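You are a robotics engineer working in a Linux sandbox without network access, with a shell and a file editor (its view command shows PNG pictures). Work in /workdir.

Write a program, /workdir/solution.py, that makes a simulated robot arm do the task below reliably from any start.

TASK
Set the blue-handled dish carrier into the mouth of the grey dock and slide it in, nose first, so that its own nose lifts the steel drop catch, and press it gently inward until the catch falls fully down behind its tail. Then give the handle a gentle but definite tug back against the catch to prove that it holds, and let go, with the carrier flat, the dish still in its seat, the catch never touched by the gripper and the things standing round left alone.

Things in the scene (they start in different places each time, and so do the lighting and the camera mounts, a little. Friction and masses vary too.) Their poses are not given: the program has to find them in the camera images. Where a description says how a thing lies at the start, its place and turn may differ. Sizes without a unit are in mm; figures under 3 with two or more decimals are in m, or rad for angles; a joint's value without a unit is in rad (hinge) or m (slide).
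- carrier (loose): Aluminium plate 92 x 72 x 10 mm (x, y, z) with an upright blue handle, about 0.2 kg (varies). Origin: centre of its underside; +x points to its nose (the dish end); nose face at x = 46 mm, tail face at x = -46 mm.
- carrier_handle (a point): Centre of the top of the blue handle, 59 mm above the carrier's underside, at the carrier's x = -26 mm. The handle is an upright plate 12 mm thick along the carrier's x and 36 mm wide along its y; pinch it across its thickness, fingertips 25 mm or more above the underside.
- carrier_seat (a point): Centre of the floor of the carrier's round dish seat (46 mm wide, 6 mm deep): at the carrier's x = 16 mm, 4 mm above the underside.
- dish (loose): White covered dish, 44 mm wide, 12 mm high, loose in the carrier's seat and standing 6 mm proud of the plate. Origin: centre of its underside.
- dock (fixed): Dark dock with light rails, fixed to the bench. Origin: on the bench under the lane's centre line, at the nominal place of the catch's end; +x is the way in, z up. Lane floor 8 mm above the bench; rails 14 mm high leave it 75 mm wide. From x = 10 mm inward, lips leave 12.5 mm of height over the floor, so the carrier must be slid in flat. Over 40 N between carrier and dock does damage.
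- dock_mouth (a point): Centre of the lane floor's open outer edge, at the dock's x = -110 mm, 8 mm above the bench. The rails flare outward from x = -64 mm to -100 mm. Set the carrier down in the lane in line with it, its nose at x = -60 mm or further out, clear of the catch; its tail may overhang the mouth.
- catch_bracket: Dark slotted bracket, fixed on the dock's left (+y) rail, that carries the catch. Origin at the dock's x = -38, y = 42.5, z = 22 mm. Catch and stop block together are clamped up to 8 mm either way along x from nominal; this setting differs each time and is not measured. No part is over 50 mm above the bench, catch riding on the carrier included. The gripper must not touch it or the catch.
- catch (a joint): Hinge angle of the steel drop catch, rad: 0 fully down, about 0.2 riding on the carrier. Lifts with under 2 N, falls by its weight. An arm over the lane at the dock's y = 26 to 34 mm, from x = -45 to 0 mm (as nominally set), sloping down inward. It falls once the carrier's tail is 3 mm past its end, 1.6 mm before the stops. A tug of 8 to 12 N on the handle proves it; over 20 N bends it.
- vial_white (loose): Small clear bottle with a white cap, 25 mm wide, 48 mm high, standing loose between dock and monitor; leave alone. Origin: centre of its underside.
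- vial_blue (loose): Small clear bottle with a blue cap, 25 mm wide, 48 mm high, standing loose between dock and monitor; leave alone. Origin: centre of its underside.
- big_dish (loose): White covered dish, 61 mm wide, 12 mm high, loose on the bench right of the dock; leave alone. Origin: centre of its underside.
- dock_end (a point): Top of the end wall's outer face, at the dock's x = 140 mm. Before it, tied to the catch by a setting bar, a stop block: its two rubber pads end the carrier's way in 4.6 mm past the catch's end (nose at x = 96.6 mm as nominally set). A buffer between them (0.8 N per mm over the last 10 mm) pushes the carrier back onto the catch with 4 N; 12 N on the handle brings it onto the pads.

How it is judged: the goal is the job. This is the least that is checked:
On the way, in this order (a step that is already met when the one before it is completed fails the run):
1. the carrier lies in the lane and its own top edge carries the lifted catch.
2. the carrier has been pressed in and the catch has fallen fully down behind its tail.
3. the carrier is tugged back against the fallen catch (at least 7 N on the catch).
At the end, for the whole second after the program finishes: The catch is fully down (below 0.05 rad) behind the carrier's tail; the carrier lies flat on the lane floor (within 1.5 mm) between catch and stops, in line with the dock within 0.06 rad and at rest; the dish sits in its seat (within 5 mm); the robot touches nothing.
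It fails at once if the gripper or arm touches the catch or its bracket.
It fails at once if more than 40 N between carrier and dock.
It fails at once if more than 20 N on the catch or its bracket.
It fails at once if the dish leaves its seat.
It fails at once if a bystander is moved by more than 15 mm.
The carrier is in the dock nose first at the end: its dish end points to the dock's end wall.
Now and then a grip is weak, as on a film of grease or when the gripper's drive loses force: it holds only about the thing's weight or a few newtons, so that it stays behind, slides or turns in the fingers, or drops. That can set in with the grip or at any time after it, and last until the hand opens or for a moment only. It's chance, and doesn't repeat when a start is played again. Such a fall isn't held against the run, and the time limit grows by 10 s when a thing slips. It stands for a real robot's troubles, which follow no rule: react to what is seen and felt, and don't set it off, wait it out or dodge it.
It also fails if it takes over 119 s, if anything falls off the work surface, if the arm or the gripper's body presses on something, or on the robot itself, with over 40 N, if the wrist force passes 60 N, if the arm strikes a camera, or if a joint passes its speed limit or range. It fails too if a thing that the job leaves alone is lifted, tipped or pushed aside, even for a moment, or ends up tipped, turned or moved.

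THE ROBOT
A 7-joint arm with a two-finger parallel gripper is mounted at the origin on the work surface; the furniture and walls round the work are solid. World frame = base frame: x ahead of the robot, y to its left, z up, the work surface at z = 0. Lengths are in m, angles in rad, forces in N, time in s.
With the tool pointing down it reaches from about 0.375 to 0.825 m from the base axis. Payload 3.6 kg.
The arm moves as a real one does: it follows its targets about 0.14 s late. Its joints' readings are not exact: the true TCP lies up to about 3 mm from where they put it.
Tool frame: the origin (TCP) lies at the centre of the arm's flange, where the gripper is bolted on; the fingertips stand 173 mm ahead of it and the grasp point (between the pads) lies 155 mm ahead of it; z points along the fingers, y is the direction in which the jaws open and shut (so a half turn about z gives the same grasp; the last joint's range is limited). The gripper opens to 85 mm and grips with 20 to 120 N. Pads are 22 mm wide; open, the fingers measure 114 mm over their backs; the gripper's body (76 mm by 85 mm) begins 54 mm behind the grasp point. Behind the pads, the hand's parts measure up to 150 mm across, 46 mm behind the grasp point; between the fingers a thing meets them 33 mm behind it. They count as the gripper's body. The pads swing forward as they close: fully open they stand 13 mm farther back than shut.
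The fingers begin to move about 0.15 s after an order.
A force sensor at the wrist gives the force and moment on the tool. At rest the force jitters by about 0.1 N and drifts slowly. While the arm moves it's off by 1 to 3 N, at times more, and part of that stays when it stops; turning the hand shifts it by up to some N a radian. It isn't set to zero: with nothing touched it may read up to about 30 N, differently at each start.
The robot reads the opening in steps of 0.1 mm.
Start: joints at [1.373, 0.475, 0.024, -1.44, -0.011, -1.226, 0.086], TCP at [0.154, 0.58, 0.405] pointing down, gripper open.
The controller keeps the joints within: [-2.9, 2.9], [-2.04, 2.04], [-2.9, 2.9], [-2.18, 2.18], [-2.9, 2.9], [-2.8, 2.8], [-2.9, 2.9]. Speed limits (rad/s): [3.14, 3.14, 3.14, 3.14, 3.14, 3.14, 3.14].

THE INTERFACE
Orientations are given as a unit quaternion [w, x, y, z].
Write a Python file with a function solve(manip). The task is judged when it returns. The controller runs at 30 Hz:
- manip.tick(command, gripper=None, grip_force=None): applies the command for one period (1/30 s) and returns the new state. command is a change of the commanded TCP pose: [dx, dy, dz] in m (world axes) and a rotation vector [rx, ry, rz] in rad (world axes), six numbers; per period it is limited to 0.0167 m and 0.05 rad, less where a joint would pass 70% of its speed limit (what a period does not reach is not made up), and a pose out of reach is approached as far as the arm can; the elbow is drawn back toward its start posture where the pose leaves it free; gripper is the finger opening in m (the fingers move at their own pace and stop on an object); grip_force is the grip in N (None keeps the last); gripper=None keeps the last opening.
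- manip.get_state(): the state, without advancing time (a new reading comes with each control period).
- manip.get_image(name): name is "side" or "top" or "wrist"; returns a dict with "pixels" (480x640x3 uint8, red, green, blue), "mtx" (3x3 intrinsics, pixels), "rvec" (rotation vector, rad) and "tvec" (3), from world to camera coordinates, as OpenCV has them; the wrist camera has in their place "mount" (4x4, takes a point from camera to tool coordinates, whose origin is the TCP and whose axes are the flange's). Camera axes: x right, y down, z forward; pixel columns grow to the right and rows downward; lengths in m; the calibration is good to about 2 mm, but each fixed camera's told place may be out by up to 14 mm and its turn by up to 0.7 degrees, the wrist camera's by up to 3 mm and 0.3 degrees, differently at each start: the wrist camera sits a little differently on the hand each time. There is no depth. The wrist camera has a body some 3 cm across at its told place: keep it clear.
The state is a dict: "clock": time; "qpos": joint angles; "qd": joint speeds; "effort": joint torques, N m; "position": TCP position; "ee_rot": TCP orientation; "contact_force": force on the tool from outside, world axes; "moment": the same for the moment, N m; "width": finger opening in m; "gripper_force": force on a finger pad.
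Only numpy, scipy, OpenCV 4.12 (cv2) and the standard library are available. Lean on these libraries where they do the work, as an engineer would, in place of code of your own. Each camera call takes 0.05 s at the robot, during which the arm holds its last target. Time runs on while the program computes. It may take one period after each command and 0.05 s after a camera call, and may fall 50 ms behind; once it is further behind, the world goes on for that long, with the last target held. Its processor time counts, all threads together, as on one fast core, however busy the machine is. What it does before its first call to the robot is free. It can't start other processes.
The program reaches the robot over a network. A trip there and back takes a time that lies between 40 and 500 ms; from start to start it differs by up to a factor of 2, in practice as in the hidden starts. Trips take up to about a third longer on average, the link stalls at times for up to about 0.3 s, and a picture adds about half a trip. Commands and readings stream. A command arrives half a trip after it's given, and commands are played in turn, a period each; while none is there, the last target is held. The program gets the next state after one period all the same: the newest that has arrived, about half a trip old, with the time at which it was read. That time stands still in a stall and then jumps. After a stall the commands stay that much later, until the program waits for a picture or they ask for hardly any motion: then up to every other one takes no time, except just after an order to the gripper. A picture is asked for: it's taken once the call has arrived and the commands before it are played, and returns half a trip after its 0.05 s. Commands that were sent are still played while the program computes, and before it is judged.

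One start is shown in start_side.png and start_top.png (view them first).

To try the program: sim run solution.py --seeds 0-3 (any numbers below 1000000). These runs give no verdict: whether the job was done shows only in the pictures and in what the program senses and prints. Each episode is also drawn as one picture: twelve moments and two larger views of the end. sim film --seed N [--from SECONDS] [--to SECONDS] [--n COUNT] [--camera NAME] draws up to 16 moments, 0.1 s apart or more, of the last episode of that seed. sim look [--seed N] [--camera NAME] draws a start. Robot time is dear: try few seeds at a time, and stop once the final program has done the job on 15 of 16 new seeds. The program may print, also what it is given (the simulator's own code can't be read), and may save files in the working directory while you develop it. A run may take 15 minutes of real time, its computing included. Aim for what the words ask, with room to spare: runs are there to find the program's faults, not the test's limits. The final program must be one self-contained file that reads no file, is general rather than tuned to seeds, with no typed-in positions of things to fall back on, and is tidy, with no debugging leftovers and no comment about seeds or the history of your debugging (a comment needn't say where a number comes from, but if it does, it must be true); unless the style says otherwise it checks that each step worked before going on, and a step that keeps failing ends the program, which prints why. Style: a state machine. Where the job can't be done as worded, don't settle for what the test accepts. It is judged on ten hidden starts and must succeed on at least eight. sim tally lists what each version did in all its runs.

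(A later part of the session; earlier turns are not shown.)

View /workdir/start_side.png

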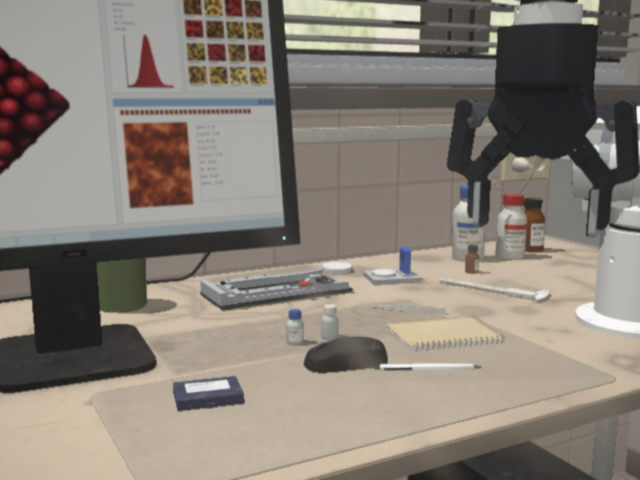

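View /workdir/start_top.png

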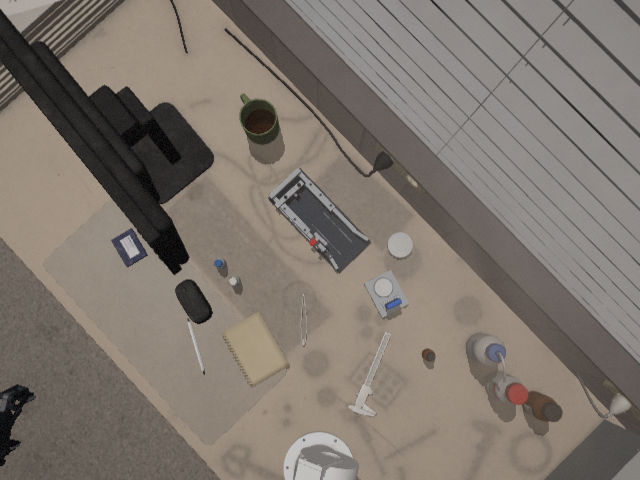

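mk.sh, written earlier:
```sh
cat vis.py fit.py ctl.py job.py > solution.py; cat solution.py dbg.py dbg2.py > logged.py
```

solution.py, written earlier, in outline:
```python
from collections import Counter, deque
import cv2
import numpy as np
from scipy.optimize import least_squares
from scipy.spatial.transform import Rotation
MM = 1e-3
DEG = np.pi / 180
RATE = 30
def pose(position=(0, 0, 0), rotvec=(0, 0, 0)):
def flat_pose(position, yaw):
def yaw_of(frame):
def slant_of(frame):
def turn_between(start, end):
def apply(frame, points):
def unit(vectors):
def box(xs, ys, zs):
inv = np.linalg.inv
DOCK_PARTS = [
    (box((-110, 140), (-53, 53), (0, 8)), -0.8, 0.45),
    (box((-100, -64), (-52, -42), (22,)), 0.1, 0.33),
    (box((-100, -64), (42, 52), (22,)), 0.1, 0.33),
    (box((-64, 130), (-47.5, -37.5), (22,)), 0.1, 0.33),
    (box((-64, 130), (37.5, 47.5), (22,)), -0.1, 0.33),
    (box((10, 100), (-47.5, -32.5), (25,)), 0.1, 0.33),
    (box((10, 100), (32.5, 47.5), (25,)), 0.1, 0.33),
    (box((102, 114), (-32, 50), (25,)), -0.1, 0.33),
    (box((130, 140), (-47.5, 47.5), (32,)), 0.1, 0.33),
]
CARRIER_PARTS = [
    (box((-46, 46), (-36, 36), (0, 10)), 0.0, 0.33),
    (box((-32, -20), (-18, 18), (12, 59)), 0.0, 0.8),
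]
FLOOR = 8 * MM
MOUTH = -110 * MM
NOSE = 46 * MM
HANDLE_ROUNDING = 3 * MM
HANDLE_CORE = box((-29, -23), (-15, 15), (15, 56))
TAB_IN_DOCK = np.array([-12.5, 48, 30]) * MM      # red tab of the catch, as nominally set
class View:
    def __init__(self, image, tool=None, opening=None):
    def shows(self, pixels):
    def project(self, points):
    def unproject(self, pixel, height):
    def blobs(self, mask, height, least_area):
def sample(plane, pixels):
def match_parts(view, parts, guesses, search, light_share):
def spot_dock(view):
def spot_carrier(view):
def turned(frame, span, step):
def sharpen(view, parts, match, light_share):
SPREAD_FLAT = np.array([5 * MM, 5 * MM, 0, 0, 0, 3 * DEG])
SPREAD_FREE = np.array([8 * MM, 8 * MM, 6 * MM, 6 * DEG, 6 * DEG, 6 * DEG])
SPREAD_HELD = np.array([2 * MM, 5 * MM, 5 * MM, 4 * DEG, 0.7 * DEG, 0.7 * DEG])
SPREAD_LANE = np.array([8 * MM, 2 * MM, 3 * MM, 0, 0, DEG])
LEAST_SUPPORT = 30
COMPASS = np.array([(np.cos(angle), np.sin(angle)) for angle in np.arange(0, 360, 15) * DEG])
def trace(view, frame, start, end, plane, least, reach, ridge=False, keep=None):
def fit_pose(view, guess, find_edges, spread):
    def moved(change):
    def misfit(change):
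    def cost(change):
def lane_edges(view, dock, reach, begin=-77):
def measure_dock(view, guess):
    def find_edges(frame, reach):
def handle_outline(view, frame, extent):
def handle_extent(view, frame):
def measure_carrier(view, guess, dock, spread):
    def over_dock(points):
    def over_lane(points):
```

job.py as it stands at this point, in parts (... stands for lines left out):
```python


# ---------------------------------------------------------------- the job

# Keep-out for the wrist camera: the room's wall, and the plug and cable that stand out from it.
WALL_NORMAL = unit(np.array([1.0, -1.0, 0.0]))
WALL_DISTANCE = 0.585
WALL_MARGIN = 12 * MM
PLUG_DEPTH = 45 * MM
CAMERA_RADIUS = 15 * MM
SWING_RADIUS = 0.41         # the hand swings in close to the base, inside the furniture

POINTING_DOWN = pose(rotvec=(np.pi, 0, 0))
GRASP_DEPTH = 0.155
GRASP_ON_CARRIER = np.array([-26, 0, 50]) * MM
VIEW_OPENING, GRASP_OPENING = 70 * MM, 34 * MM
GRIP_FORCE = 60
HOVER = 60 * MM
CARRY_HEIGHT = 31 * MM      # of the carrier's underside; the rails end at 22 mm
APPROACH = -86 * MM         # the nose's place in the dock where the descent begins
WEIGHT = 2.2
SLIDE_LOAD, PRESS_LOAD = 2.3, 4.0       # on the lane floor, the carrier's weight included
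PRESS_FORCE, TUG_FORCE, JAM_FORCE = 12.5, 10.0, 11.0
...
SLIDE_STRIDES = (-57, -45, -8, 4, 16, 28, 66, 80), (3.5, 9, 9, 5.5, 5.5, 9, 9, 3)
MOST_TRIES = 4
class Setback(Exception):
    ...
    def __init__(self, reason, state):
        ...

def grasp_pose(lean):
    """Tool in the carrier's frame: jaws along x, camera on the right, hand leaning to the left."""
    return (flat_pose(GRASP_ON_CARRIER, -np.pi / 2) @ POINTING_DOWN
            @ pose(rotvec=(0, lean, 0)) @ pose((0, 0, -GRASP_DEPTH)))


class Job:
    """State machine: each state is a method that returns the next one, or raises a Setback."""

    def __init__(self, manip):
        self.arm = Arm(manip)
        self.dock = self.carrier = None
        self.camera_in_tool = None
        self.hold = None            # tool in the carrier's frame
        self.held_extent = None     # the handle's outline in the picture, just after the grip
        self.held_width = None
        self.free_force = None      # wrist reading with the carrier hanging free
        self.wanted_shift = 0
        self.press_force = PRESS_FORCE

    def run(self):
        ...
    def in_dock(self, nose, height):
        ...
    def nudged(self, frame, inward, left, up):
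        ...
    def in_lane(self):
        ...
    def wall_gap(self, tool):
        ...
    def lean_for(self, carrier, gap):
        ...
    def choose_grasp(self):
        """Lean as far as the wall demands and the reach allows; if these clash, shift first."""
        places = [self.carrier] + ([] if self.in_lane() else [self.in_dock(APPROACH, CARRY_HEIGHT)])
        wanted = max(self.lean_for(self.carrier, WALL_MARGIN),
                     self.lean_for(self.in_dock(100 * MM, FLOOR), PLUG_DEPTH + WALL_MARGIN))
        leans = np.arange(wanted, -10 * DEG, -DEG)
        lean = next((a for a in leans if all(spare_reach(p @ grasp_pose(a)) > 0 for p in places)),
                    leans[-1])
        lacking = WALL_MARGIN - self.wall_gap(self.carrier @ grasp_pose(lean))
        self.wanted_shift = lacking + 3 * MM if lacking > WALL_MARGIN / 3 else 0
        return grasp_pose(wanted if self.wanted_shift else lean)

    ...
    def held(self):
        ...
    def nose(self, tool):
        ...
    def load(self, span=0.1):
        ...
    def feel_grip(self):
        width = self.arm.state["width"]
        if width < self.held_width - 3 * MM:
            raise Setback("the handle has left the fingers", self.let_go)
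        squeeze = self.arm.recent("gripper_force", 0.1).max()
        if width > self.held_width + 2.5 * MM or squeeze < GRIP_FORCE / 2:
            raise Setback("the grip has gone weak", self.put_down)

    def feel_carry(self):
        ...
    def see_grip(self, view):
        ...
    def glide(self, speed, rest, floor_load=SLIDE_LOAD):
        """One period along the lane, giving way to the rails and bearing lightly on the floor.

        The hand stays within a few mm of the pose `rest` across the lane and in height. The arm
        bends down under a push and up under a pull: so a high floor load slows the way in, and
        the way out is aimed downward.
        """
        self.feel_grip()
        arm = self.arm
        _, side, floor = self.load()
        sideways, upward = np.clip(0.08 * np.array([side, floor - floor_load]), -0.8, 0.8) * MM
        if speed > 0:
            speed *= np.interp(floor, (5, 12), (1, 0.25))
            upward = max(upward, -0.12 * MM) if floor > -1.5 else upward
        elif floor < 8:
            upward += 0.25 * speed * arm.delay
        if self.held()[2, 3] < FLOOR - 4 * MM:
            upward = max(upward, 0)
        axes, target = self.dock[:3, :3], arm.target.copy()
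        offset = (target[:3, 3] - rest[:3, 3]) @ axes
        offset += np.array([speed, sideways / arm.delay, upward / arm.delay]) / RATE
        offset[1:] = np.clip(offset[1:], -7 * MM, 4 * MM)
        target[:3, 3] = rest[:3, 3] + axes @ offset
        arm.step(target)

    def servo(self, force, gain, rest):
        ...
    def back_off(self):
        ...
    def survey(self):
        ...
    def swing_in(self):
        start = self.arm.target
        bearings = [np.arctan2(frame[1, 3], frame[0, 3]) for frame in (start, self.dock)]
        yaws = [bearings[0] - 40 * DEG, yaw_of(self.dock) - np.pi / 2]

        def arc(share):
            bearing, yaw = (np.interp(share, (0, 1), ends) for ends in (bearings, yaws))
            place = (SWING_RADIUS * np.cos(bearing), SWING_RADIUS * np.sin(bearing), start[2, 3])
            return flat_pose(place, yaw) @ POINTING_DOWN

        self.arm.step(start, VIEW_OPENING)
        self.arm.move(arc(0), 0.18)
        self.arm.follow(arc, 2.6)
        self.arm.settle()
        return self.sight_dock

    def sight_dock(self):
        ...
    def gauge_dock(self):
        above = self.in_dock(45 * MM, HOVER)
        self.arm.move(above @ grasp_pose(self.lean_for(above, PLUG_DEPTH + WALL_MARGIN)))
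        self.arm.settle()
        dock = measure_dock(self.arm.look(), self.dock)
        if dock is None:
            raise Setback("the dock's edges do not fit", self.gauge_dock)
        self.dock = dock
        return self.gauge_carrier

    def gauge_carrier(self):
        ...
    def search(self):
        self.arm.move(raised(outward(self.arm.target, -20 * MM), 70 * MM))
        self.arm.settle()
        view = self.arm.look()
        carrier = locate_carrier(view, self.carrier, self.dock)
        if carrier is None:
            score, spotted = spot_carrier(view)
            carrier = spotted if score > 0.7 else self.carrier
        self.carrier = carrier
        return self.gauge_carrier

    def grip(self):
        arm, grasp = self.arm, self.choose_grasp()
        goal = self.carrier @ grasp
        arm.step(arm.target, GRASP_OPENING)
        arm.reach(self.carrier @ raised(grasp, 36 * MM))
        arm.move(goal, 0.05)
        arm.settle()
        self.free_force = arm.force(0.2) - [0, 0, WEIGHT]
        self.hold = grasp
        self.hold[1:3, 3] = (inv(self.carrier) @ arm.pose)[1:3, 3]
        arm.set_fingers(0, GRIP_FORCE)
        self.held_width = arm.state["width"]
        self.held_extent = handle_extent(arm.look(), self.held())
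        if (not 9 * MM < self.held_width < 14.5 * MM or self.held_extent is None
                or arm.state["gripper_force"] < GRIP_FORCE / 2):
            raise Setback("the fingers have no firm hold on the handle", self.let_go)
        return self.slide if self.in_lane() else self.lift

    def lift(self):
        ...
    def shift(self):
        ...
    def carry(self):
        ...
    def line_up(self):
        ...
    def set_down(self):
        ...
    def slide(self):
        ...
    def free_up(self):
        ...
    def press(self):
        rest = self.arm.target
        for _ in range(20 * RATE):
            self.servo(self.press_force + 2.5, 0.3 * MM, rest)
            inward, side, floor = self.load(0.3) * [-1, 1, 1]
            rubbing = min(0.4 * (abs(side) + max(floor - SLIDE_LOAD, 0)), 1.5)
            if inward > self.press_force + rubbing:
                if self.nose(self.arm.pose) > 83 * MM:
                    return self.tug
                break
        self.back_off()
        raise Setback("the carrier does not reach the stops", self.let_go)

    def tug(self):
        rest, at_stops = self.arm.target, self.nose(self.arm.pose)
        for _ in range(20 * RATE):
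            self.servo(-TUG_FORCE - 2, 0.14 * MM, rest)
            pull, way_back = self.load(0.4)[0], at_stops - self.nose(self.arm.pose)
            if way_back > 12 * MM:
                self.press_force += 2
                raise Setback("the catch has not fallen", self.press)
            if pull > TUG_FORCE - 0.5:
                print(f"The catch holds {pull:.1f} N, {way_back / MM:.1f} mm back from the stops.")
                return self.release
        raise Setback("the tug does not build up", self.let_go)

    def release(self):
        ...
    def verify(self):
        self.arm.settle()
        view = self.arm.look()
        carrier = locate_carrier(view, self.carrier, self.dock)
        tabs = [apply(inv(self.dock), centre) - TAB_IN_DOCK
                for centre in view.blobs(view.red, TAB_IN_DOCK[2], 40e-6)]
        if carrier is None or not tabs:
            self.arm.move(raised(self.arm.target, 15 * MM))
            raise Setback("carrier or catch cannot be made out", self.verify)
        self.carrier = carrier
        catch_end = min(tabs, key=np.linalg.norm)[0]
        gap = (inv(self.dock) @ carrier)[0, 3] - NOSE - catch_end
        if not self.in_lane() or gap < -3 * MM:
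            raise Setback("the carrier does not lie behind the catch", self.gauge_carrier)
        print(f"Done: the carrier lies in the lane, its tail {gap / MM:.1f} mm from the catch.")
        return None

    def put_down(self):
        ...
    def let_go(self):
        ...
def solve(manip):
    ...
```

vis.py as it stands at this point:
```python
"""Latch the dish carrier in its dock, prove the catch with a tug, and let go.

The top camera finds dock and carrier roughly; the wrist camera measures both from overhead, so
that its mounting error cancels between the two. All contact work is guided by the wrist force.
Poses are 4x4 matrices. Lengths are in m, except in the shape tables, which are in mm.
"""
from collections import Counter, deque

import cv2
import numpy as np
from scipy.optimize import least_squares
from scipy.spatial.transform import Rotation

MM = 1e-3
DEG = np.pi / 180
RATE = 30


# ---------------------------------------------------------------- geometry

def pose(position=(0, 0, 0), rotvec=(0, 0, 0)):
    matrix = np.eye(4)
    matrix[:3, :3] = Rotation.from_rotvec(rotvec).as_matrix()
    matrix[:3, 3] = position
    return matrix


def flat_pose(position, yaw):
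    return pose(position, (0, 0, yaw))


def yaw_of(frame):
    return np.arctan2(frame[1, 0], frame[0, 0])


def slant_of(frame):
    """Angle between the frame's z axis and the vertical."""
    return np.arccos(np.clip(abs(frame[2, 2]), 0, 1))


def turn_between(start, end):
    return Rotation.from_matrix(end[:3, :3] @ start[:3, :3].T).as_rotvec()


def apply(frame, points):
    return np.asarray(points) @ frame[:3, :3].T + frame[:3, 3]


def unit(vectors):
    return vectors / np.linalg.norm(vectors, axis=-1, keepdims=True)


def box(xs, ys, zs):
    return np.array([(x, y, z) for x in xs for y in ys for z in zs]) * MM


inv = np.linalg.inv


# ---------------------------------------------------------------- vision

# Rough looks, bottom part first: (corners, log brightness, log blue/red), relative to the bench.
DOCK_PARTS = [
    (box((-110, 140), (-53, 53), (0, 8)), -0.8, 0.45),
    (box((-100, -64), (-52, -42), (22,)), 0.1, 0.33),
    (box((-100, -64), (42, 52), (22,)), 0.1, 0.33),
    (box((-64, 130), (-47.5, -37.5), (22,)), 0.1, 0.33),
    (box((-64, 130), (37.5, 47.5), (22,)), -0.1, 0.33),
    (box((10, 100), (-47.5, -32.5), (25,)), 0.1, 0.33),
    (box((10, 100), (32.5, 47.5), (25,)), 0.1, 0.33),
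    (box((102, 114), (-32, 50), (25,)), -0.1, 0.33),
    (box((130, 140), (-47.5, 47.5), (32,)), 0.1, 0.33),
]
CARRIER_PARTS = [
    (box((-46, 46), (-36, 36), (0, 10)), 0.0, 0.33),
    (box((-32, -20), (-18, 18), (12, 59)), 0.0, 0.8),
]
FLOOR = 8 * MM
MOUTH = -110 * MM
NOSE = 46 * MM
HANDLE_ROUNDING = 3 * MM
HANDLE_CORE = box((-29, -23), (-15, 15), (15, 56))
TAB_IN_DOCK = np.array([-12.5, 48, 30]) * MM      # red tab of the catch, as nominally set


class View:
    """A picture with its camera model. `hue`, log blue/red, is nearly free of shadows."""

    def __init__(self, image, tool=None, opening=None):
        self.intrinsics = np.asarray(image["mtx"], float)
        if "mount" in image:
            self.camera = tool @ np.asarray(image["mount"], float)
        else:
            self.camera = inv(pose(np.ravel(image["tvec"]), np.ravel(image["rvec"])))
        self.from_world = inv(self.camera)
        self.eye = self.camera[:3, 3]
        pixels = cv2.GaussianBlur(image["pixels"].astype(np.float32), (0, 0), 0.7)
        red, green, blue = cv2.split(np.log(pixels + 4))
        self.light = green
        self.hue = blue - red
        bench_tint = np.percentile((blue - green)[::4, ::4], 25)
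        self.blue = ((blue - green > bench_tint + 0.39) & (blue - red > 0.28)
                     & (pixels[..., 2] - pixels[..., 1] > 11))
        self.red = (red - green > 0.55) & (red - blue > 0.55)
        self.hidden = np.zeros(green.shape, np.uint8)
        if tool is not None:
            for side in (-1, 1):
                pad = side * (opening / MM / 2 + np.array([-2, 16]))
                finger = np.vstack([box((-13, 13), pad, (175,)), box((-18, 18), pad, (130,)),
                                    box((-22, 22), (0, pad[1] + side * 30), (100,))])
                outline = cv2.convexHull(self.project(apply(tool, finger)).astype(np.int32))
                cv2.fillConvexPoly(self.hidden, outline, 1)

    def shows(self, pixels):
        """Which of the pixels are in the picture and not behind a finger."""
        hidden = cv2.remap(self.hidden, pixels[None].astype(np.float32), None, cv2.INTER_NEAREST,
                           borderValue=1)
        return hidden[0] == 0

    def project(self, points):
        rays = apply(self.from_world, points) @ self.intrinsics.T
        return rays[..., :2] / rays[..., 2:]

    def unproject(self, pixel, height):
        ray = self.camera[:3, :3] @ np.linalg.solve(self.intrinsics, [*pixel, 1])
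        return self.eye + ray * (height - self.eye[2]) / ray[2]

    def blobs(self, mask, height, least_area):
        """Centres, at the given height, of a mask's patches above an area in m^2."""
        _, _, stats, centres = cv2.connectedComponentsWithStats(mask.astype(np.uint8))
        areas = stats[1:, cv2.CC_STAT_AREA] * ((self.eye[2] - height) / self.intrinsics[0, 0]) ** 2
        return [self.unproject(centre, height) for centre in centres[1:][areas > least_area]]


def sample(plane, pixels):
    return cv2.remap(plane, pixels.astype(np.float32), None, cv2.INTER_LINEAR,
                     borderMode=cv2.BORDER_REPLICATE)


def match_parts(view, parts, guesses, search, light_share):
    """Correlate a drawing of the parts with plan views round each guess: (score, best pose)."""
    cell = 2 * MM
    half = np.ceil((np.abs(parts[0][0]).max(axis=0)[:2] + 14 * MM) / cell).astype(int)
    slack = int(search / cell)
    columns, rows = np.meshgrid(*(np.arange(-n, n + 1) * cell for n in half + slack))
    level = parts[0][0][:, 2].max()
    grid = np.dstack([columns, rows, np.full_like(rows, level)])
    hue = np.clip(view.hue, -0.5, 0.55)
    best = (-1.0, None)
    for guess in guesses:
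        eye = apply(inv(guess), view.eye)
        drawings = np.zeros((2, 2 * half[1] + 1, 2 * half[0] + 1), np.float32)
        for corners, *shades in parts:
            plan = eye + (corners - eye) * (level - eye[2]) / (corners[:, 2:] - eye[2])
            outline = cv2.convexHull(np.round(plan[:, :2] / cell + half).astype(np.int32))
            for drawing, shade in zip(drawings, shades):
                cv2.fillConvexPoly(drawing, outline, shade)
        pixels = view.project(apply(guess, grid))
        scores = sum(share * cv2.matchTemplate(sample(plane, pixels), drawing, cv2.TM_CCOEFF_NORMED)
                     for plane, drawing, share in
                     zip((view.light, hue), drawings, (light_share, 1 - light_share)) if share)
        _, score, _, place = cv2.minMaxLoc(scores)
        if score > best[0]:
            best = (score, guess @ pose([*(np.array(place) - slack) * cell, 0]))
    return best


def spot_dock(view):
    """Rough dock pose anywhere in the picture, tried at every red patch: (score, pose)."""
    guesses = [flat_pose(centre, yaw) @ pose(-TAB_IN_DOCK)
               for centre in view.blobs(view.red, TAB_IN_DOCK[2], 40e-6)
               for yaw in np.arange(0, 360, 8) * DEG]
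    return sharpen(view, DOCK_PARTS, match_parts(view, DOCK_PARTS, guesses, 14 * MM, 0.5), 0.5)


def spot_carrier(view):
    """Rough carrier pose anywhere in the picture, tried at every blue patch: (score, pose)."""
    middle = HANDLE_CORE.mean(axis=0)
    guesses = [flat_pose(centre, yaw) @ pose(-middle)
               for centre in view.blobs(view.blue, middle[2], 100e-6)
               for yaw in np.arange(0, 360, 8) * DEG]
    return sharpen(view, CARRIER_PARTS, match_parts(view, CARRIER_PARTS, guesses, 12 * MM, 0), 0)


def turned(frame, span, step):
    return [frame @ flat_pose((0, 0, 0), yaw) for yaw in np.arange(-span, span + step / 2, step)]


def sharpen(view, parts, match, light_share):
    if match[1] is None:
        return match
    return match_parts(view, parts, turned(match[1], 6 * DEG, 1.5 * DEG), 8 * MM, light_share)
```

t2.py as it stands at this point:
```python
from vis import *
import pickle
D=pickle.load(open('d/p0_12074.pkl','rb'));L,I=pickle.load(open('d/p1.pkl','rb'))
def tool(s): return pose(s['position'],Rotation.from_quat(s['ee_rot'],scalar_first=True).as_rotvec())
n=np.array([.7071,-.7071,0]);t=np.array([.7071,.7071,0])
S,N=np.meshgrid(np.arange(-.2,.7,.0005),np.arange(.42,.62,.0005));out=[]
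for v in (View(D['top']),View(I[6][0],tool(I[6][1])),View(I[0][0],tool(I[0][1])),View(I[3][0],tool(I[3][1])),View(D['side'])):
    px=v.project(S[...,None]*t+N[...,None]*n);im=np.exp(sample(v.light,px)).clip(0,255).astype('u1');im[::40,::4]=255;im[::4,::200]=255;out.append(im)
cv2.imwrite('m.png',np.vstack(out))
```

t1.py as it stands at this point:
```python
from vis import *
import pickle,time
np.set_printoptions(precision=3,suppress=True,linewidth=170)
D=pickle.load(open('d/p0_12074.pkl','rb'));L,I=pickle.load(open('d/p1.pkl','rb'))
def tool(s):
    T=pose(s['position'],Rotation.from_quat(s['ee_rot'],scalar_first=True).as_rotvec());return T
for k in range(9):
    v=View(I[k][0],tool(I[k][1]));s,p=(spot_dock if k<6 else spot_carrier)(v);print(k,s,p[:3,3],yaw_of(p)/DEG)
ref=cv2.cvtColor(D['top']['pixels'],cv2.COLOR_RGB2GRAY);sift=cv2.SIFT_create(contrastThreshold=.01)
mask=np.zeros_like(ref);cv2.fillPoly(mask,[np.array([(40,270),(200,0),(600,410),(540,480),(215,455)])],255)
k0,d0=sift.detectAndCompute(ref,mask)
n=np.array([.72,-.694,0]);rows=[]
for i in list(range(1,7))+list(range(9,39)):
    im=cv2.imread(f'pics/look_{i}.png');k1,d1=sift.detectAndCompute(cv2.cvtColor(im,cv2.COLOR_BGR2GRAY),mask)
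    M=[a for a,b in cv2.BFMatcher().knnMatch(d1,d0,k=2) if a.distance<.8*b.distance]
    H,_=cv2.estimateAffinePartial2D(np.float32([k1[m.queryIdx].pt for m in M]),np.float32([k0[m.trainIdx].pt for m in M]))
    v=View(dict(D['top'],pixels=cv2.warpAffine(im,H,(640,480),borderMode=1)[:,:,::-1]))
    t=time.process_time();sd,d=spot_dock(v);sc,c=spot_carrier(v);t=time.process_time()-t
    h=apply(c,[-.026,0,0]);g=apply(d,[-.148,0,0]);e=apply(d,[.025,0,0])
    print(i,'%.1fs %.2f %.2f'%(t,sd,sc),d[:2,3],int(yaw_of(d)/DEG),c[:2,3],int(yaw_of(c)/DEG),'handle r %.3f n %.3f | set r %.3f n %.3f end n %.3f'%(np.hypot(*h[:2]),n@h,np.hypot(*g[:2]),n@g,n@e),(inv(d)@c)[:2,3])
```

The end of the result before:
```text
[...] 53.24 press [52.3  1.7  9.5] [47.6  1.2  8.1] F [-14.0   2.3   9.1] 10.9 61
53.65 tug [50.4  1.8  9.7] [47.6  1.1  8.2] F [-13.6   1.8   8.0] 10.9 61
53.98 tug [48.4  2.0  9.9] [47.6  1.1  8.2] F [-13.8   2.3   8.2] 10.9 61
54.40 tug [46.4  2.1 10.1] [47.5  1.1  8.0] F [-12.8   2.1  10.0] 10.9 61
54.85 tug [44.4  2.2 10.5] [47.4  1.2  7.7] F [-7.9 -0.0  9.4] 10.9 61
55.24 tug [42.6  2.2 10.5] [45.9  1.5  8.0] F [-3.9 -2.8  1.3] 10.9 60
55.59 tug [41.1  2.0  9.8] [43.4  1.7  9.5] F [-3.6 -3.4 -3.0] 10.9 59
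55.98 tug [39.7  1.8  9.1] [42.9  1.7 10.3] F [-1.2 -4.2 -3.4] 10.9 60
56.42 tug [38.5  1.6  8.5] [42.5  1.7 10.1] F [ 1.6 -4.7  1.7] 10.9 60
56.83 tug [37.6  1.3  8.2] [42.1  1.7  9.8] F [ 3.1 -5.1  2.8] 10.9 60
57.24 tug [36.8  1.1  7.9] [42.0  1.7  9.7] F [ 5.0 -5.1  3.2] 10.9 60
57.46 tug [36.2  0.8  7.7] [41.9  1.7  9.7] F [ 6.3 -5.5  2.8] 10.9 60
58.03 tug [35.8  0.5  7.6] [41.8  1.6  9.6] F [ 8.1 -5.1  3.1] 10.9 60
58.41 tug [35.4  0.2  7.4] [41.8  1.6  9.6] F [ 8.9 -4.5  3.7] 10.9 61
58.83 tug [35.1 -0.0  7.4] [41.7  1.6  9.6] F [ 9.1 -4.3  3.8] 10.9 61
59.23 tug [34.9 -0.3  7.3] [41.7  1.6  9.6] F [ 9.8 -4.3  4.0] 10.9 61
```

```bash
cd /workdir; sim film --seed 104 --from 58 --to 62.8 --n 4 --camera top;  cat > t9.py <<'E'
from solution import *
import pickle,glob
np.set_printoptions(precision=3,suppress=True,linewidth=190)
D=pickle.load(open('d/r503153.pkl','rb'));print(D['dock'][:3,3],yaw_of(D['dock'])/DEG)
L=D['L']
for s in L[60:330:15]+L[1200:-70:40]+L[-70::4]: print('%.1f'%s['clock'],s['tag'],s['position'],s['qpos'].round(2),s['effort'].round(1))
for f in glob.glob('d/r*.pkl'):
    D=pickle.load(open(f,'rb'));print(f,D['dock'][:2,3],int(yaw_of(D['dock'])/DEG),[(round(s['width']*1e3,1),round(s['gripper_force'])) for i,s,t in D['I'] if t=='grip'])
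E
python3 t9.py; cp $(ls -t pics/*|head -1) m2.png
```

View /workdir/pics/film_18_104.png

View /workdir/m2.png

```text
picture: /workdir/pics/part_0_104.png
[0.57  0.145 0.   ] 33.793379808252375
2.7 survey [0.107 0.395 0.405] [ 1.57  0.15 -0.16 -1.91  0.02 -1.09  0.79] [ -3.2 -27.2  -3.6   8.7  -1.6   0.7   0.1]
3.2 survey [0.151 0.379 0.405] [ 1.49  0.15 -0.21 -1.91  0.03 -1.09  0.84] [ -2.4 -10.6  -3.1  17.9   0.1   0.6   0.1]
3.7 survey [0.232 0.338 0.405] [ 1.35  0.17 -0.31 -1.89  0.05 -1.08  0.93] [ -2.8 -11.1  -3.8  17.9   0.   -0.6   0.2]
4.2 survey [0.333 0.24  0.405] [ 1.11  0.2  -0.43 -1.87  0.09 -1.08  1.08] [ -2.5 -11.6  -4.1  17.8   0.   -0.7   0.1]
4.7 survey [0.384 0.145 0.405] [ 0.9   0.22 -0.5  -1.86  0.11 -1.09  1.19] [ -2.1 -11.8  -4.1  17.9   0.1  -0.7   0.1]
5.2 survey [0.398 0.106 0.404] [ 0.8   0.23 -0.49 -1.86  0.11 -1.09  1.25] [ -2.  -31.    0.4  13.5  -1.6  -0.7   0.2]
5.8 survey [0.397 0.104 0.405] [ 0.74  0.21 -0.43 -1.87  0.09 -1.09  1.27] [ -2.6 -29.8   0.4   8.5  -1.7  -0.3   0.1]
6.8 gauge_dock [0.397 0.104 0.405] [ 0.69  0.19 -0.37 -1.88  0.07 -1.09  1.28] [ -2.7 -29.6   0.7   8.5  -1.7   0.7   0.1]
7.3 gauge_dock [0.411 0.109 0.39 ] [ 0.64  0.23 -0.33 -1.87  0.08 -1.06  1.27] [ -4.5 -11.7  -0.5  17.7  -0.1   0.7  -0.1]
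7.8 gauge_dock [0.455 0.114 0.352] [ 0.56  0.35 -0.27 -1.82  0.1  -0.99  1.23] [ -2.6 -17.8  -0.2  17.1   0.1   0.7  -0.1]
8.3 gauge_dock [0.515 0.124 0.298] [ 0.47  0.5  -0.2  -1.73  0.12 -0.92  1.21] [ -2.4 -24.6  -0.6  16.6  -0.2   0.7  -0.1]
8.8 gauge_dock [0.547 0.129 0.27 ] [ 0.42  0.58 -0.15 -1.68  0.1  -0.89  1.21] [ -2.5 -29.2  -1.   16.   -1.6   0.6   0.1]
9.3 gauge_dock [0.55  0.131 0.267] [ 0.41  0.59 -0.13 -1.67  0.09 -0.89  1.23] [ -2.6 -43.5  -0.7   8.6  -1.5   0.7   0.1]
9.8 gauge_dock [0.549 0.13  0.267] [ 0.39  0.58 -0.12 -1.68  0.08 -0.89  1.24] [ -2.6 -49.9  -0.6   7.1  -1.5   0.7   0.1]
10.8 gauge_carrier [0.549 0.13  0.268] [ 0.38  0.57 -0.1  -1.68  0.06 -0.89  1.25] [ -2.6 -49.8  -0.4   7.1  -1.6   0.7   0.1]
11.3 gauge_carrier [0.54  0.116 0.268] [ 0.35  0.55 -0.08 -1.72  0.05 -0.87  1.19] [ -3.  -49.3  -0.5   6.7  -1.5   0.6  -0.1]
11.8 gauge_carrier [0.515 0.058 0.268] [ 0.25  0.5  -0.07 -1.82  0.04 -0.83  0.99] [ -2.7 -45.6  -0.    6.5  -1.5   0.7  -0.2]
12.3 gauge_carrier [ 0.479 -0.017  0.268] [ 0.1   0.43 -0.06 -1.93  0.03 -0.78  0.68] [ -2.4 -41.6   0.5   6.2  -1.5   0.7  -0.1]
44.8 slide [0.543 0.129 0.213] [ 0.35  0.63 -0.05 -1.75  0.04 -0.76  1.26] [ -1.9 -27.8   0.9  15.8  -1.1   0.2   0.1]
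46.2 slide [0.558 0.139 0.213] [ 0.35  0.65 -0.04 -1.7   0.03 -0.78  1.28] [ -1.  -31.8   1.2  16.5  -0.7  -0.4   0.2]
47.5 slide [0.572 0.148 0.213] [ 0.35  0.67 -0.02 -1.66  0.02 -0.81  1.3 ] [ -1.2 -32.8   1.2  16.7  -0.8  -0.4   0.2]
48.9 press [0.578 0.152 0.213] [ 0.34  0.68 -0.01 -1.64  0.01 -0.82  1.31] [ -2.6 -33.2  -0.3  16.4  -1.6  -0.6   0.2]
50.2 press [0.583 0.155 0.213] [ 0.34  0.69 -0.01 -1.62  0.01 -0.83  1.31] [ -2.2 -30.6   0.9  18.8  -1.5   1.4   0.2]
51.5 press [0.586 0.157 0.213] [ 0.34  0.7  -0.   -1.61  0.   -0.84  1.32] [ -1.7 -31.8   1.4  20.   -1.4   1.9   0.2]
52.9 press [0.588 0.159 0.213] [ 0.34  0.7  -0.   -1.61  0.   -0.84  1.32] [ -1.3 -31.2   2.2  21.8  -1.3   2.9   0.2]
54.2 tug [0.589 0.159 0.213] [ 0.34  0.7  -0.   -1.6  -0.   -0.85  1.32] [ -1.5 -41.9   1.6  13.8  -1.1   4.5   0.1]
55.4 tug [0.584 0.157 0.214] [ 0.34  0.69 -0.   -1.62 -0.   -0.83  1.32] [  0.3 -59.4  -2.1   9.6   0.8   1.8  -0.2]
56.8 tug [0.581 0.155 0.214] [ 0.34  0.68 -0.   -1.64  0.   -0.82  1.32] [  0.6 -53.3  -2.4   4.2   1.2  -0.6  -0.2]
58.2 tug [0.58  0.154 0.214] [ 0.34  0.68 -0.   -1.64  0.01 -0.81  1.31] [ -1.5 -51.5  -3.9   1.5   0.9  -2.   -0.3]
59.5 release [0.579 0.153 0.214] [ 0.34  0.68 -0.01 -1.64  0.01 -0.8   1.31] [ -2.2 -50.7  -4.7   0.6   0.7  -2.4  -0.3]
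60.4 let_go [0.579 0.153 0.214] [ 0.34  0.68 -0.01 -1.64  0.01 -0.8   1.31] [ -1.4 -42.5  -3.4  10.    0.3  -4.1   0. ]
60.5 let_go [0.579 0.153 0.214] [ 0.34  0.68 -0.01 -1.64  0.01 -0.81  1.31] [ -1.3 -41.5  -3.1  10.9   0.3  -4.1   0. ]
60.7 let_go [0.579 0.154 0.214] [ 0.34  0.68 -0.01 -1.64  0.01 -0.81  1.31] [ -1.3 -40.8  -3.   11.3   0.2  -4.1   0. ]
60.8 let_go [0.579 0.154 0.214] [ 0.34  0.68 -0.01 -1.64  0.01 -0.81  1.31] [ -1.3 -40.8  -2.9  11.5   0.2  -4.1   0. ]
60.9 let_go [0.578 0.154 0.214] [ 0.34  0.68 -0.01 -1.64  0.01 -0.81  1.31] [ -2.9 -34.   -3.4  13.6  -1.5  -0.5   0.1]
61.1 let_go [0.578 0.154 0.214] [ 0.34  0.68 -0.01 -1.64  0.01 -0.81  1.31] [ -2.7 -31.6  -4.   15.6  -1.5  -0.5   0.2]
61.2 let_go [0.578 0.154 0.213] [ 0.34  0.68 -0.01 -1.64  0.01 -0.81  1.31] [ -2.7 -31.8  -4.6  15.4  -1.5  -0.5   0.2]
61.3 let_go [0.579 0.153 0.213] [ 0.34  0.68 -0.01 -1.64  0.01 -0.81  1.31] [ -2.6 -31.8  -4.9  15.4  -1.5  -0.5   0.1]
61.4 let_go [0.579 0.152 0.213] [ 0.34  0.68 -0.01 -1.64  0.01 -0.81  1.31] [ -2.5 -31.8  -4.6  15.4  -1.5  -0.5   0.1]
61.6 let_go [0.58  0.152 0.213] [ 0.34  0.68 -0.01 -1.64  0.01 -0.81  1.31] [ -2.4 -31.9  -4.7  15.4  -1.4  -0.5   0.1]
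61.7 let_go [0.58  0.151 0.213] [ 0.34  0.68 -0.01 -1.64  0.01 -0.82  1.31] [ -2.6 -52.3  -4.8  15.5  -1.5  -0.7   0.1]
61.9 let_go [0.579 0.151 0.216] [ 0.34  0.68 -0.01 -1.64  0.01 -0.83  1.31] [ -2.4 -56.7  -4.7  16.1  -1.6  -0.7   0.1]
62.0 let_go [0.58  0.151 0.227] [ 0.34  0.66 -0.01 -1.63  0.   -0.85  1.31] [ -2.4 -54.5  -4.4  15.9  -1.5  -0.7   0.1]
62.1 let_go [0.58  0.15  0.242] [ 0.33  0.64 -0.01 -1.62  0.   -0.88  1.31] [ -2.2 -53.2  -3.6  16.1  -1.7  -0.7   0.1]
62.3 verify [0.58  0.148 0.253] [ 0.33  0.63 -0.01 -1.61  0.   -0.9   1.31] [  0.7 -54.8  -2.4  17.6  -1.4  -0.7   0.2]
62.4 verify [0.58  0.146 0.264] [ 0.33  0.62 -0.01 -1.61  0.   -0.92  1.31] [  4.4 -53.5   1.5  17.4  -1.3  -0.7   0.1]
62.5 verify [0.58  0.145 0.269] [ 0.33  0.61 -0.01 -1.6   0.   -0.93  1.31] [  7.7 -57.7   6.8  19.8  -1.1  -0.7   0.1]
62.6 verify [0.58  0.145 0.27 ] [ 0.33  0.61 -0.01 -1.6   0.   -0.94  1.31] [ 11.3 -60.2   9.9  21.4  -0.9  -0.7   0.1]
d/r518233.pkl [0.587 0.067] 44 [(10.9, 60)]
d/r541418.pkl [ 0.586 -0.015] 31 [(11.5, 32)]
d/r542711.pkl [0.554 0.057] 51 [(10.9, 59), (10.9, 59)]
d/r523821.pkl [0.515 0.011] 31 [(10.9, 62)]
d/r503153.pkl [0.57  0.145] 33 [(10.9, 61)]
d/r536997.pkl [ 0.586 -0.014] 45 [(11.6, 21), (10.9, 60)]
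d/r523332.pkl [0.55  0.059] 31 [(10.9, 59)]
d/r531936.pkl [0.585 0.096] 38 [(10.9, 59)]
d/r528731.pkl [0.575 0.084] 43 [(10.9, 61), (10.9, 61)]
d/r556907.pkl [ 0.543 -0.044] 32 [(10.9, 59), (10.9, 60)]
```

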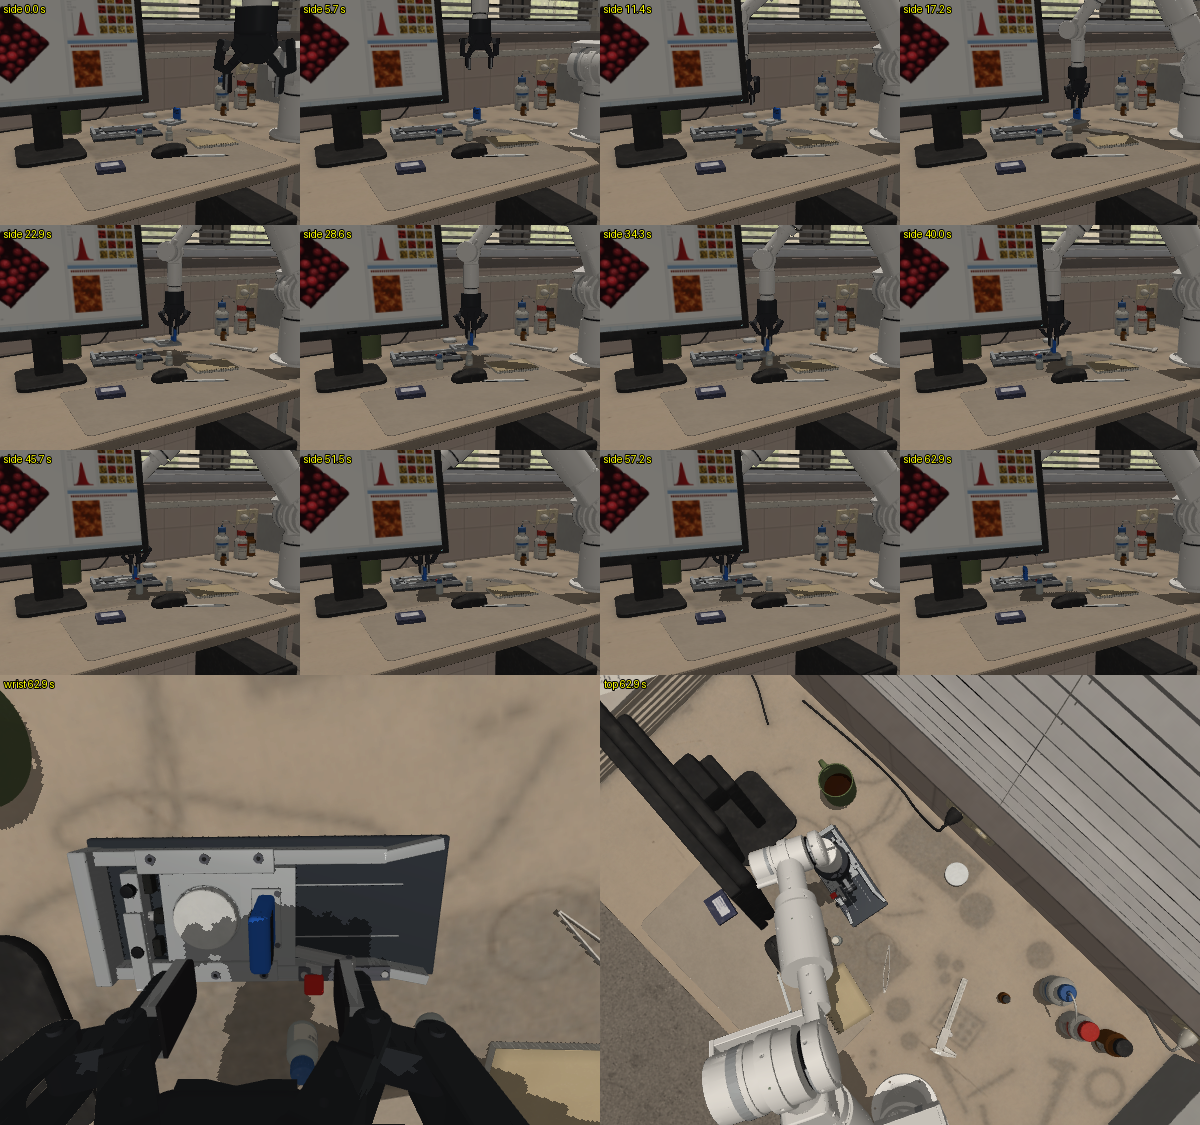

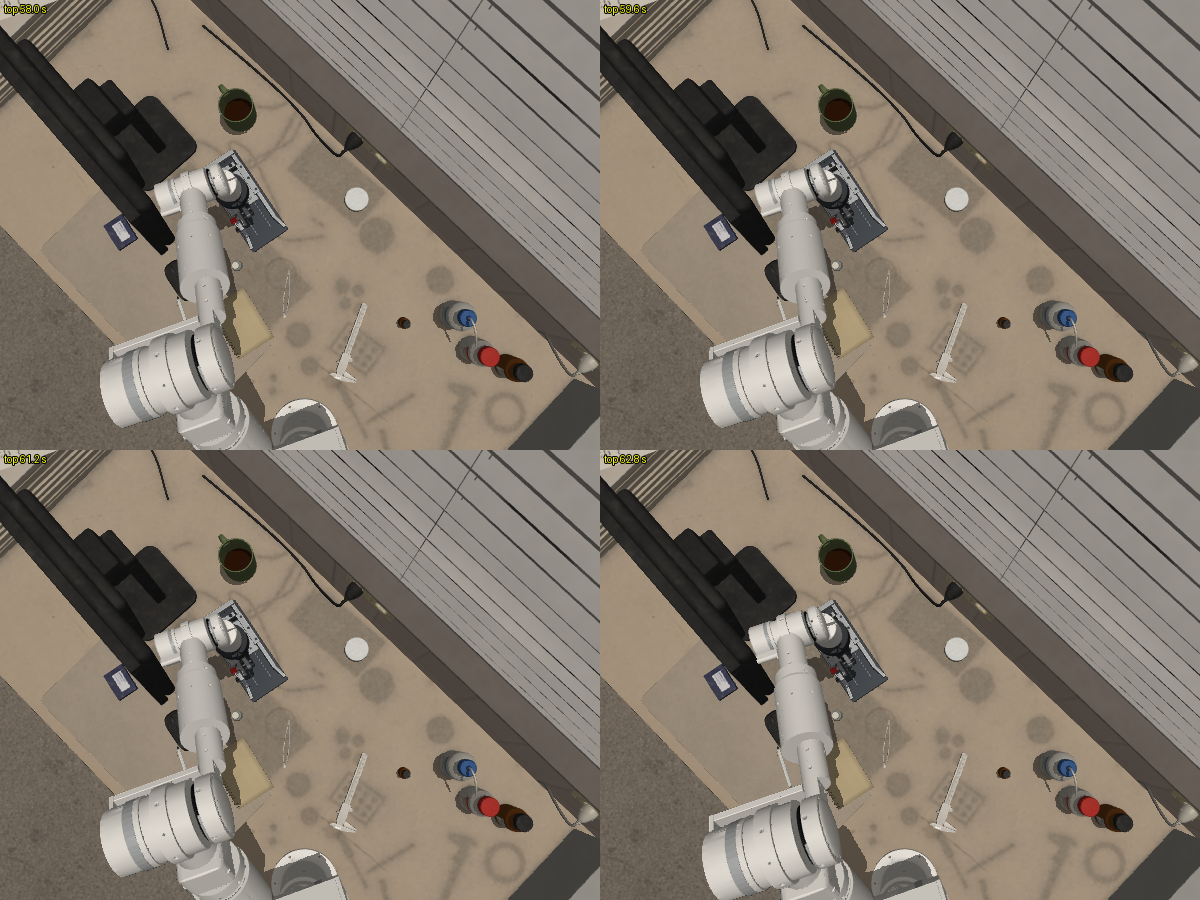

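```bash
cd /workdir; python3 - <<'E'
def sub(s,a,b,new):
    i=s.index(a); j=s.index(b,i) if b else len(s); return s[:i]+new+s[j:]
s=open('job.py').read()
s=sub(s,"# Keep-out for","POINTING_DOWN =",'''# Limits of the free space in the room, as distances from the base toward and along the wall.
WALL_NORMAL = unit(np.array([1.0, -1.0, 0.0]))
ALONG_WALL = unit(np.array([1.0, 1.0, 0.0]))
WALL_DISTANCE = 0.585
WALL_MARGIN = 12 * MM
PLUG_DEPTH = 45 * MM        # a plug and its cable stand out from the wall beside the dock
CAMERA_RADIUS = 15 * MM
AISLE_BEGIN = 0.43          # from here on, the wrist's housing could meet the monitor's back
AISLE_LEFT = 0.34           # unless the wrist's centre keeps to the wall's side of this
SWING_RADIUS = 0.41         # the hand swings in close to the base, inside the furniture
SWING_HEIGHT = 0.40

''')
s=s.replace('''class Job:''','''def swing_pose(bearing, yaw):
    place = (SWING_RADIUS * np.cos(bearing), SWING_RADIUS * np.sin(bearing), SWING_HEIGHT)
    return flat_pose(place, yaw) @ POINTING_DOWN


def has_room(tool):
    """Whether the pose is within reach and leaves the wrist clear of the monitor."""
    wrist = apply(tool, WRIST_IN_TOOL)
    in_aisle = wrist @ ALONG_WALL < AISLE_BEGIN or wrist @ WALL_NORMAL > AISLE_LEFT
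    return in_aisle and spare_reach(tool) > 0


def lean_with_room(wanted, carriers):
    """Greatest lean, up to the wanted one, that has room at all these carrier poses."""
    leans = np.arange(wanted, -14 * DEG, -DEG)
    return next((a for a in leans if all(has_room(c @ grasp_pose(a)) for c in carriers)), leans[-1])


class Job:''')
s=sub(s,'''        """Lean as far as the wall''',"        lacking =",'''        """Lean as far as the wall demands and there is room for; if these clash, shift first."""
        latched = self.in_dock(100 * MM, FLOOR)
        places = [self.carrier, latched]
        if not self.in_lane():
            places.append(self.in_dock(APPROACH, CARRY_HEIGHT))
        wanted = max(self.lean_for(self.carrier, WALL_MARGIN),
                     self.lean_for(latched, PLUG_DEPTH + WALL_MARGIN))
        lean = lean_with_room(wanted, places)
''')
s=sub(s,"        bearings = [","        self.arm.step(start, VIEW",'''        first = np.array([bearing_of(start), bearing_of(start) - 40 * DEG])
        last = np.array([bearing_of(self.dock), yaw_of(self.dock) - np.pi / 2])
''').replace("self.arm.move(arc(0), 0.18)","self.arm.move(swing_pose(*first), 0.18)").replace("self.arm.follow(arc, 2.6)","self.arm.follow(lambda share: swing_pose(*(first + share * (last - first))), 2.6)")
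s=s.replace("        self.arm.move(above @ grasp_pose(self.lean_for(above, PLUG_DEPTH + WALL_MARGIN)))","        lean = lean_with_room(self.lean_for(above, PLUG_DEPTH + WALL_MARGIN), [above])\n        self.arm.move(above @ grasp_pose(lean))")
s=s.replace("        self.arm.move(raised(outward(self.arm.target, -20 * MM), 70 * MM))",'        """Look for a lost carrier from higher up."""\n        self.arm.move(swing_pose(bearing_of(self.carrier), yaw_of(self.dock) - np.pi / 2))')
s=s.replace("GRIP_FORCE / 2","WEAK_GRIP").replace("GRIP_FORCE = 60","GRIP_FORCE, WEAK_GRIP = 60, 40")
s=s.replace("_, side, floor = self.load()","along, side, floor = self.load()").replace("elif floor < 8:","elif floor < 8 and along > -11:")
s=s.replace("        self.press_force = PRESS_FORCE\n","        self.press_force = PRESS_FORCE\n        self.pressed = False\n")
s=s.replace("        return self.slide if self.in_lane() else self.lift","        if not self.in_lane():\n            return self.lift\n        return self.tug if self.pressed else self.slide")
s=s.replace("                    return self.tug\n","                    self.pressed = True\n                    return self.tug\n")
s=s.replace("                self.press_force += 2\n","                self.press_force += 2\n                self.pressed = False\n").replace("gap < -3 * MM:\n","gap < -3 * MM:\n            self.pressed = False\n")
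s=s.replace("at_stops","start").replace('f"The catch holds {pull:.1f} N, {way_back / MM:.1f} mm back from the stops."','f"The catch holds a tug of {pull:.1f} N, after {way_back / MM:.1f} mm of travel."')
open('job.py','w').write(s)
s=open('vis.py').read().replace("def slant_of",'''def bearing_of(frame):
    return np.arctan2(frame[1, 3], frame[0, 3])


def slant_of''')
open('vis.py','w').write(s)
E
sh mk.sh; cat > t10.py <<'E'
from solution import *
import pickle
D=pickle.load(open('d/p0_12074.pkl','rb'))
ref=cv2.cvtColor(D['top']['pixels'],cv2.COLOR_RGB2GRAY)
class M:
    def get_state(s): return D['s']
def base(im):
    g=cv2.cvtColor(im,cv2.COLOR_BGR2GRAY).astype('f4');g=np.log(g+5);return cv2.GaussianBlur(g,(0,0),1)-cv2.GaussianBlur(g,(0,0),6)
sift=cv2.SIFT_create(contrastThreshold=.005);mask=np.zeros_like(ref);cv2.fillPoly(mask,[np.array([(40,270),(130,330),(230,200),(170,0),(220,0),(600,410),(540,480),(215,455)])],255)
k0,d0=sift.detectAndCompute(ref,mask)
for i in list(range(1,7))+list(range(9,39)):
    im=cv2.imread(f'pics/look_{i}.png');k1,d1=sift.detectAndCompute(cv2.cvtColor(im,cv2.COLOR_BGR2GRAY),mask)
    Mm=[a for a,b in cv2.BFMatcher().knnMatch(d1,d0,k=2) if a.distance<.8*b.distance]
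    H,_=cv2.estimateAffinePartial2D(np.float32([k1[m.queryIdx].pt for m in Mm]),np.float32([k0[m.trainIdx].pt for m in Mm]),ransacReprojThreshold=1.5)
    im=cv2.warpAffine(im,H,(640,480),borderMode=1);v=View(dict(D['top'],pixels=im[:,:,::-1]))
    j=Job(M());o=pose((-.008,.001,0));j.dock=o@spot_dock(v)[1];j.carrier=o@spot_carrier(v)[1];j.camera_in_tool=np.array([.079,.0156,.03]);g=j.choose_grasp()
    c=cv2.HoughCircles(im[190:280,350:440,0].copy(),cv2.HOUGH_GRADIENT,1,50,param1=60,param2=10,minRadius=12,maxRadius=14)[0,0]
    b=apply(o,v.unproject(c[:2]+[350,190],.012))
    def gap(c): return np.linalg.norm(np.maximum(abs(apply(inv(c),b)[:2])-[.046,.036],0))-.0305
    e=j.in_dock(APPROACH,0);path=min(gap(flat_pose(j.carrier[:3,3]*(1-t)+e[:3,3]*t,yaw_of(j.carrier)*(1-t)+t*yaw_of(e))) for t in np.linspace(0,1,20))
    mon=np.argwhere(im[225:283,150:200].max(2)<40)
    print(i,'lean %.0f shift %.0f'%(np.arcsin(-g[1,2])/DEG,j.wanted_shift*1e3),'dish gap %.0f -> %.0f path %.0f'%(gap(j.carrier)*1e3,1e3*gap(pose(-j.wanted_shift*WALL_NORMAL)@j.carrier),path*1e3),'ds %.0f'%((b-j.carrier[:3,3])@ALONG_WALL*1e3),'mon',mon.mean(0).round(1))
E
python3 t10.py; sim run logged.py --seeds 104
```

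```text
1 lean 0 shift 0 dish gap 59 -> 59 path -14 ds 136 mon [27.3 15.5]
2 lean 0 shift 0 dish gap 86 -> 86 path -7 ds 161 mon [27.9 13.3]
3 lean -1 shift 0 dish gap 29 -> 29 path 29 ds 102 mon [26.3 14.7]
4 lean 0 shift 0 dish gap 37 -> 37 path 37 ds 50 mon [28.4 14.3]
5 lean -7 shift 0 dish gap 93 -> 93 path 93 ds 47 mon [27.7 13.9]
6 lean 0 shift 0 dish gap 121 -> 121 path 39 ds 205 mon [25.4 14.8]
9 lean 0 shift 0 dish gap 67 -> 67 path 29 ds 141 mon [27.3 13.7]
10 lean 0 shift 0 dish gap 71 -> 71 path 58 ds 120 mon [27.6 13.9]
11 lean -6 shift 0 dish gap 156 -> 156 path 71 ds 239 mon [25.1 14.9]
12 lean 0 shift 0 dish gap 35 -> 35 path 13 ds 74 mon [25.1 14.9]
13 lean 0 shift 0 dish gap 122 -> 122 path 51 ds 196 mon [21.8 13.9]
14 lean 0 shift 0 dish gap 86 -> 86 path 63 ds 159 mon [25.6 14.7]
15 lean -10 shift 0 dish gap 34 -> 34 path 34 ds 60 mon [26.4 14.3]
16 lean 10 shift 23 dish gap 38 -> 34 path -15 ds 110 mon [29.4 13.5]
17 lean 0 shift 0 dish gap 74 -> 74 path 67 ds 108 mon [26.1 14.3]
18 lean -5 shift 0 dish gap 122 -> 122 path 73 ds 196 mon [19.2 10.8]
19 lean 0 shift 0 dish gap 33 -> 33 path 23 ds 89 mon [25.5 14.5]
20 lean 0 shift 0 dish gap 101 -> 101 path 17 ds 178 mon [28.5 14.8]
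21 lean -5 shift 0 dish gap 139 -> 139 path 86 ds 201 mon [25.  14.8]
22 lean 0 shift 0 dish gap 91 -> 91 path 72 ds 139 mon [25.5 14.6]
23 lean 8 shift 0 dish gap 81 -> 81 path 51 ds 163 mon [28.2 14.3]
24 lean 11 shift 11 dish gap 57 -> 58 path 46 ds 141 mon [25.  13.1]
25 lean 5 shift 0 dish gap 64 -> 64 path -5 ds 135 mon [27.4 14.3]
26 lean 0 shift 0 dish gap 33 -> 33 path 33 ds 70 mon [26.1 14.6]
27 lean 0 shift 0 dish gap 67 -> 67 path 40 ds 131 mon [27.6 14. ]
28 lean -5 shift 0 dish gap 40 -> 40 path 23 ds 122 mon [20.5 14.6]
29 lean 0 shift 0 dish gap 55 -> 55 path -17 ds 133 mon [26.9 13.6]
30 lean -10 shift 0 dish gap 47 -> 47 path 47 ds 36 mon [26.5 14.1]
31 lean -9 shift 0 dish gap 30 -> 30 path 30 ds 37 mon [26.  14.1]
32 lean 0 shift 0 dish gap 58 -> 58 path 40 ds 106 mon [27.2 14.4]
33 lean -1 shift 0 dish gap 69 -> 69 path 53 ds 105 mon [25.7 15.5]
34 lean 3 shift 0 dish gap 54 -> 54 path 45 ds 137 mon [24.7 15.2]
35 lean -10 shift 0 dish gap 91 -> 91 path 90 ds 121 mon [26.5 14.5]
36 lean -6 shift 0 dish gap 53 -> 53 path 53 ds 81 mon [28.  14.1]
37 lean 0 shift 0 dish gap 86 -> 86 path 65 ds 158 mon [22.5  9.7]
38 lean 0 shift 0 dish gap 109 -> 109 path -3 ds 178 mon [18.9 12.6]
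seed 104: ran (65.33 s, 0.59 s of it while the program computed)
  peaks (forces smoothed over 0.04 s; joint_speed as a share of its limit): {'wrist_N': 15.81, 'joint_speed': 0.27}
  printed:
    The catch holds a tug of 9.6 N, after 6.0 mm of travel.
    Done: the carrier lies in the lane, its tail 0.3 mm from the catch.
    survey 0 sight_dock 6 gauge_dock 6 gauge_carrier 11 grip 14 lift 19 carry 21 line_up 25 <-1.3> <0.0> set_down 28 slide 33 press 47 tug 53 release 60 let_go 61 verify 63
    trip 0.29 lean 7 q4 -1.986 gap 0.101
    set_down [-1.  -0.3 -0.3]..[0.3 0.7 2. ] | slide [-4.6 -0.8 -0.8]..[0.5 1.2 8.3] | press [-14.3  -2.1  -0.6]..[-1.   2.2  8.5] | tug [-14.3  -6.4  -3.7]..[ 9.8  2.6 12.7] | release [ 9.3 -5.6  2.7]..[10.3 -4.5  4.6] | verify [-0.6 -0.5  2.1]..[0.3 0.5 3. ]
    /workdir/d/r503153.pkl
seed 104 drawn, picture: /workdir/pics/film_19_104.png
1 run
```

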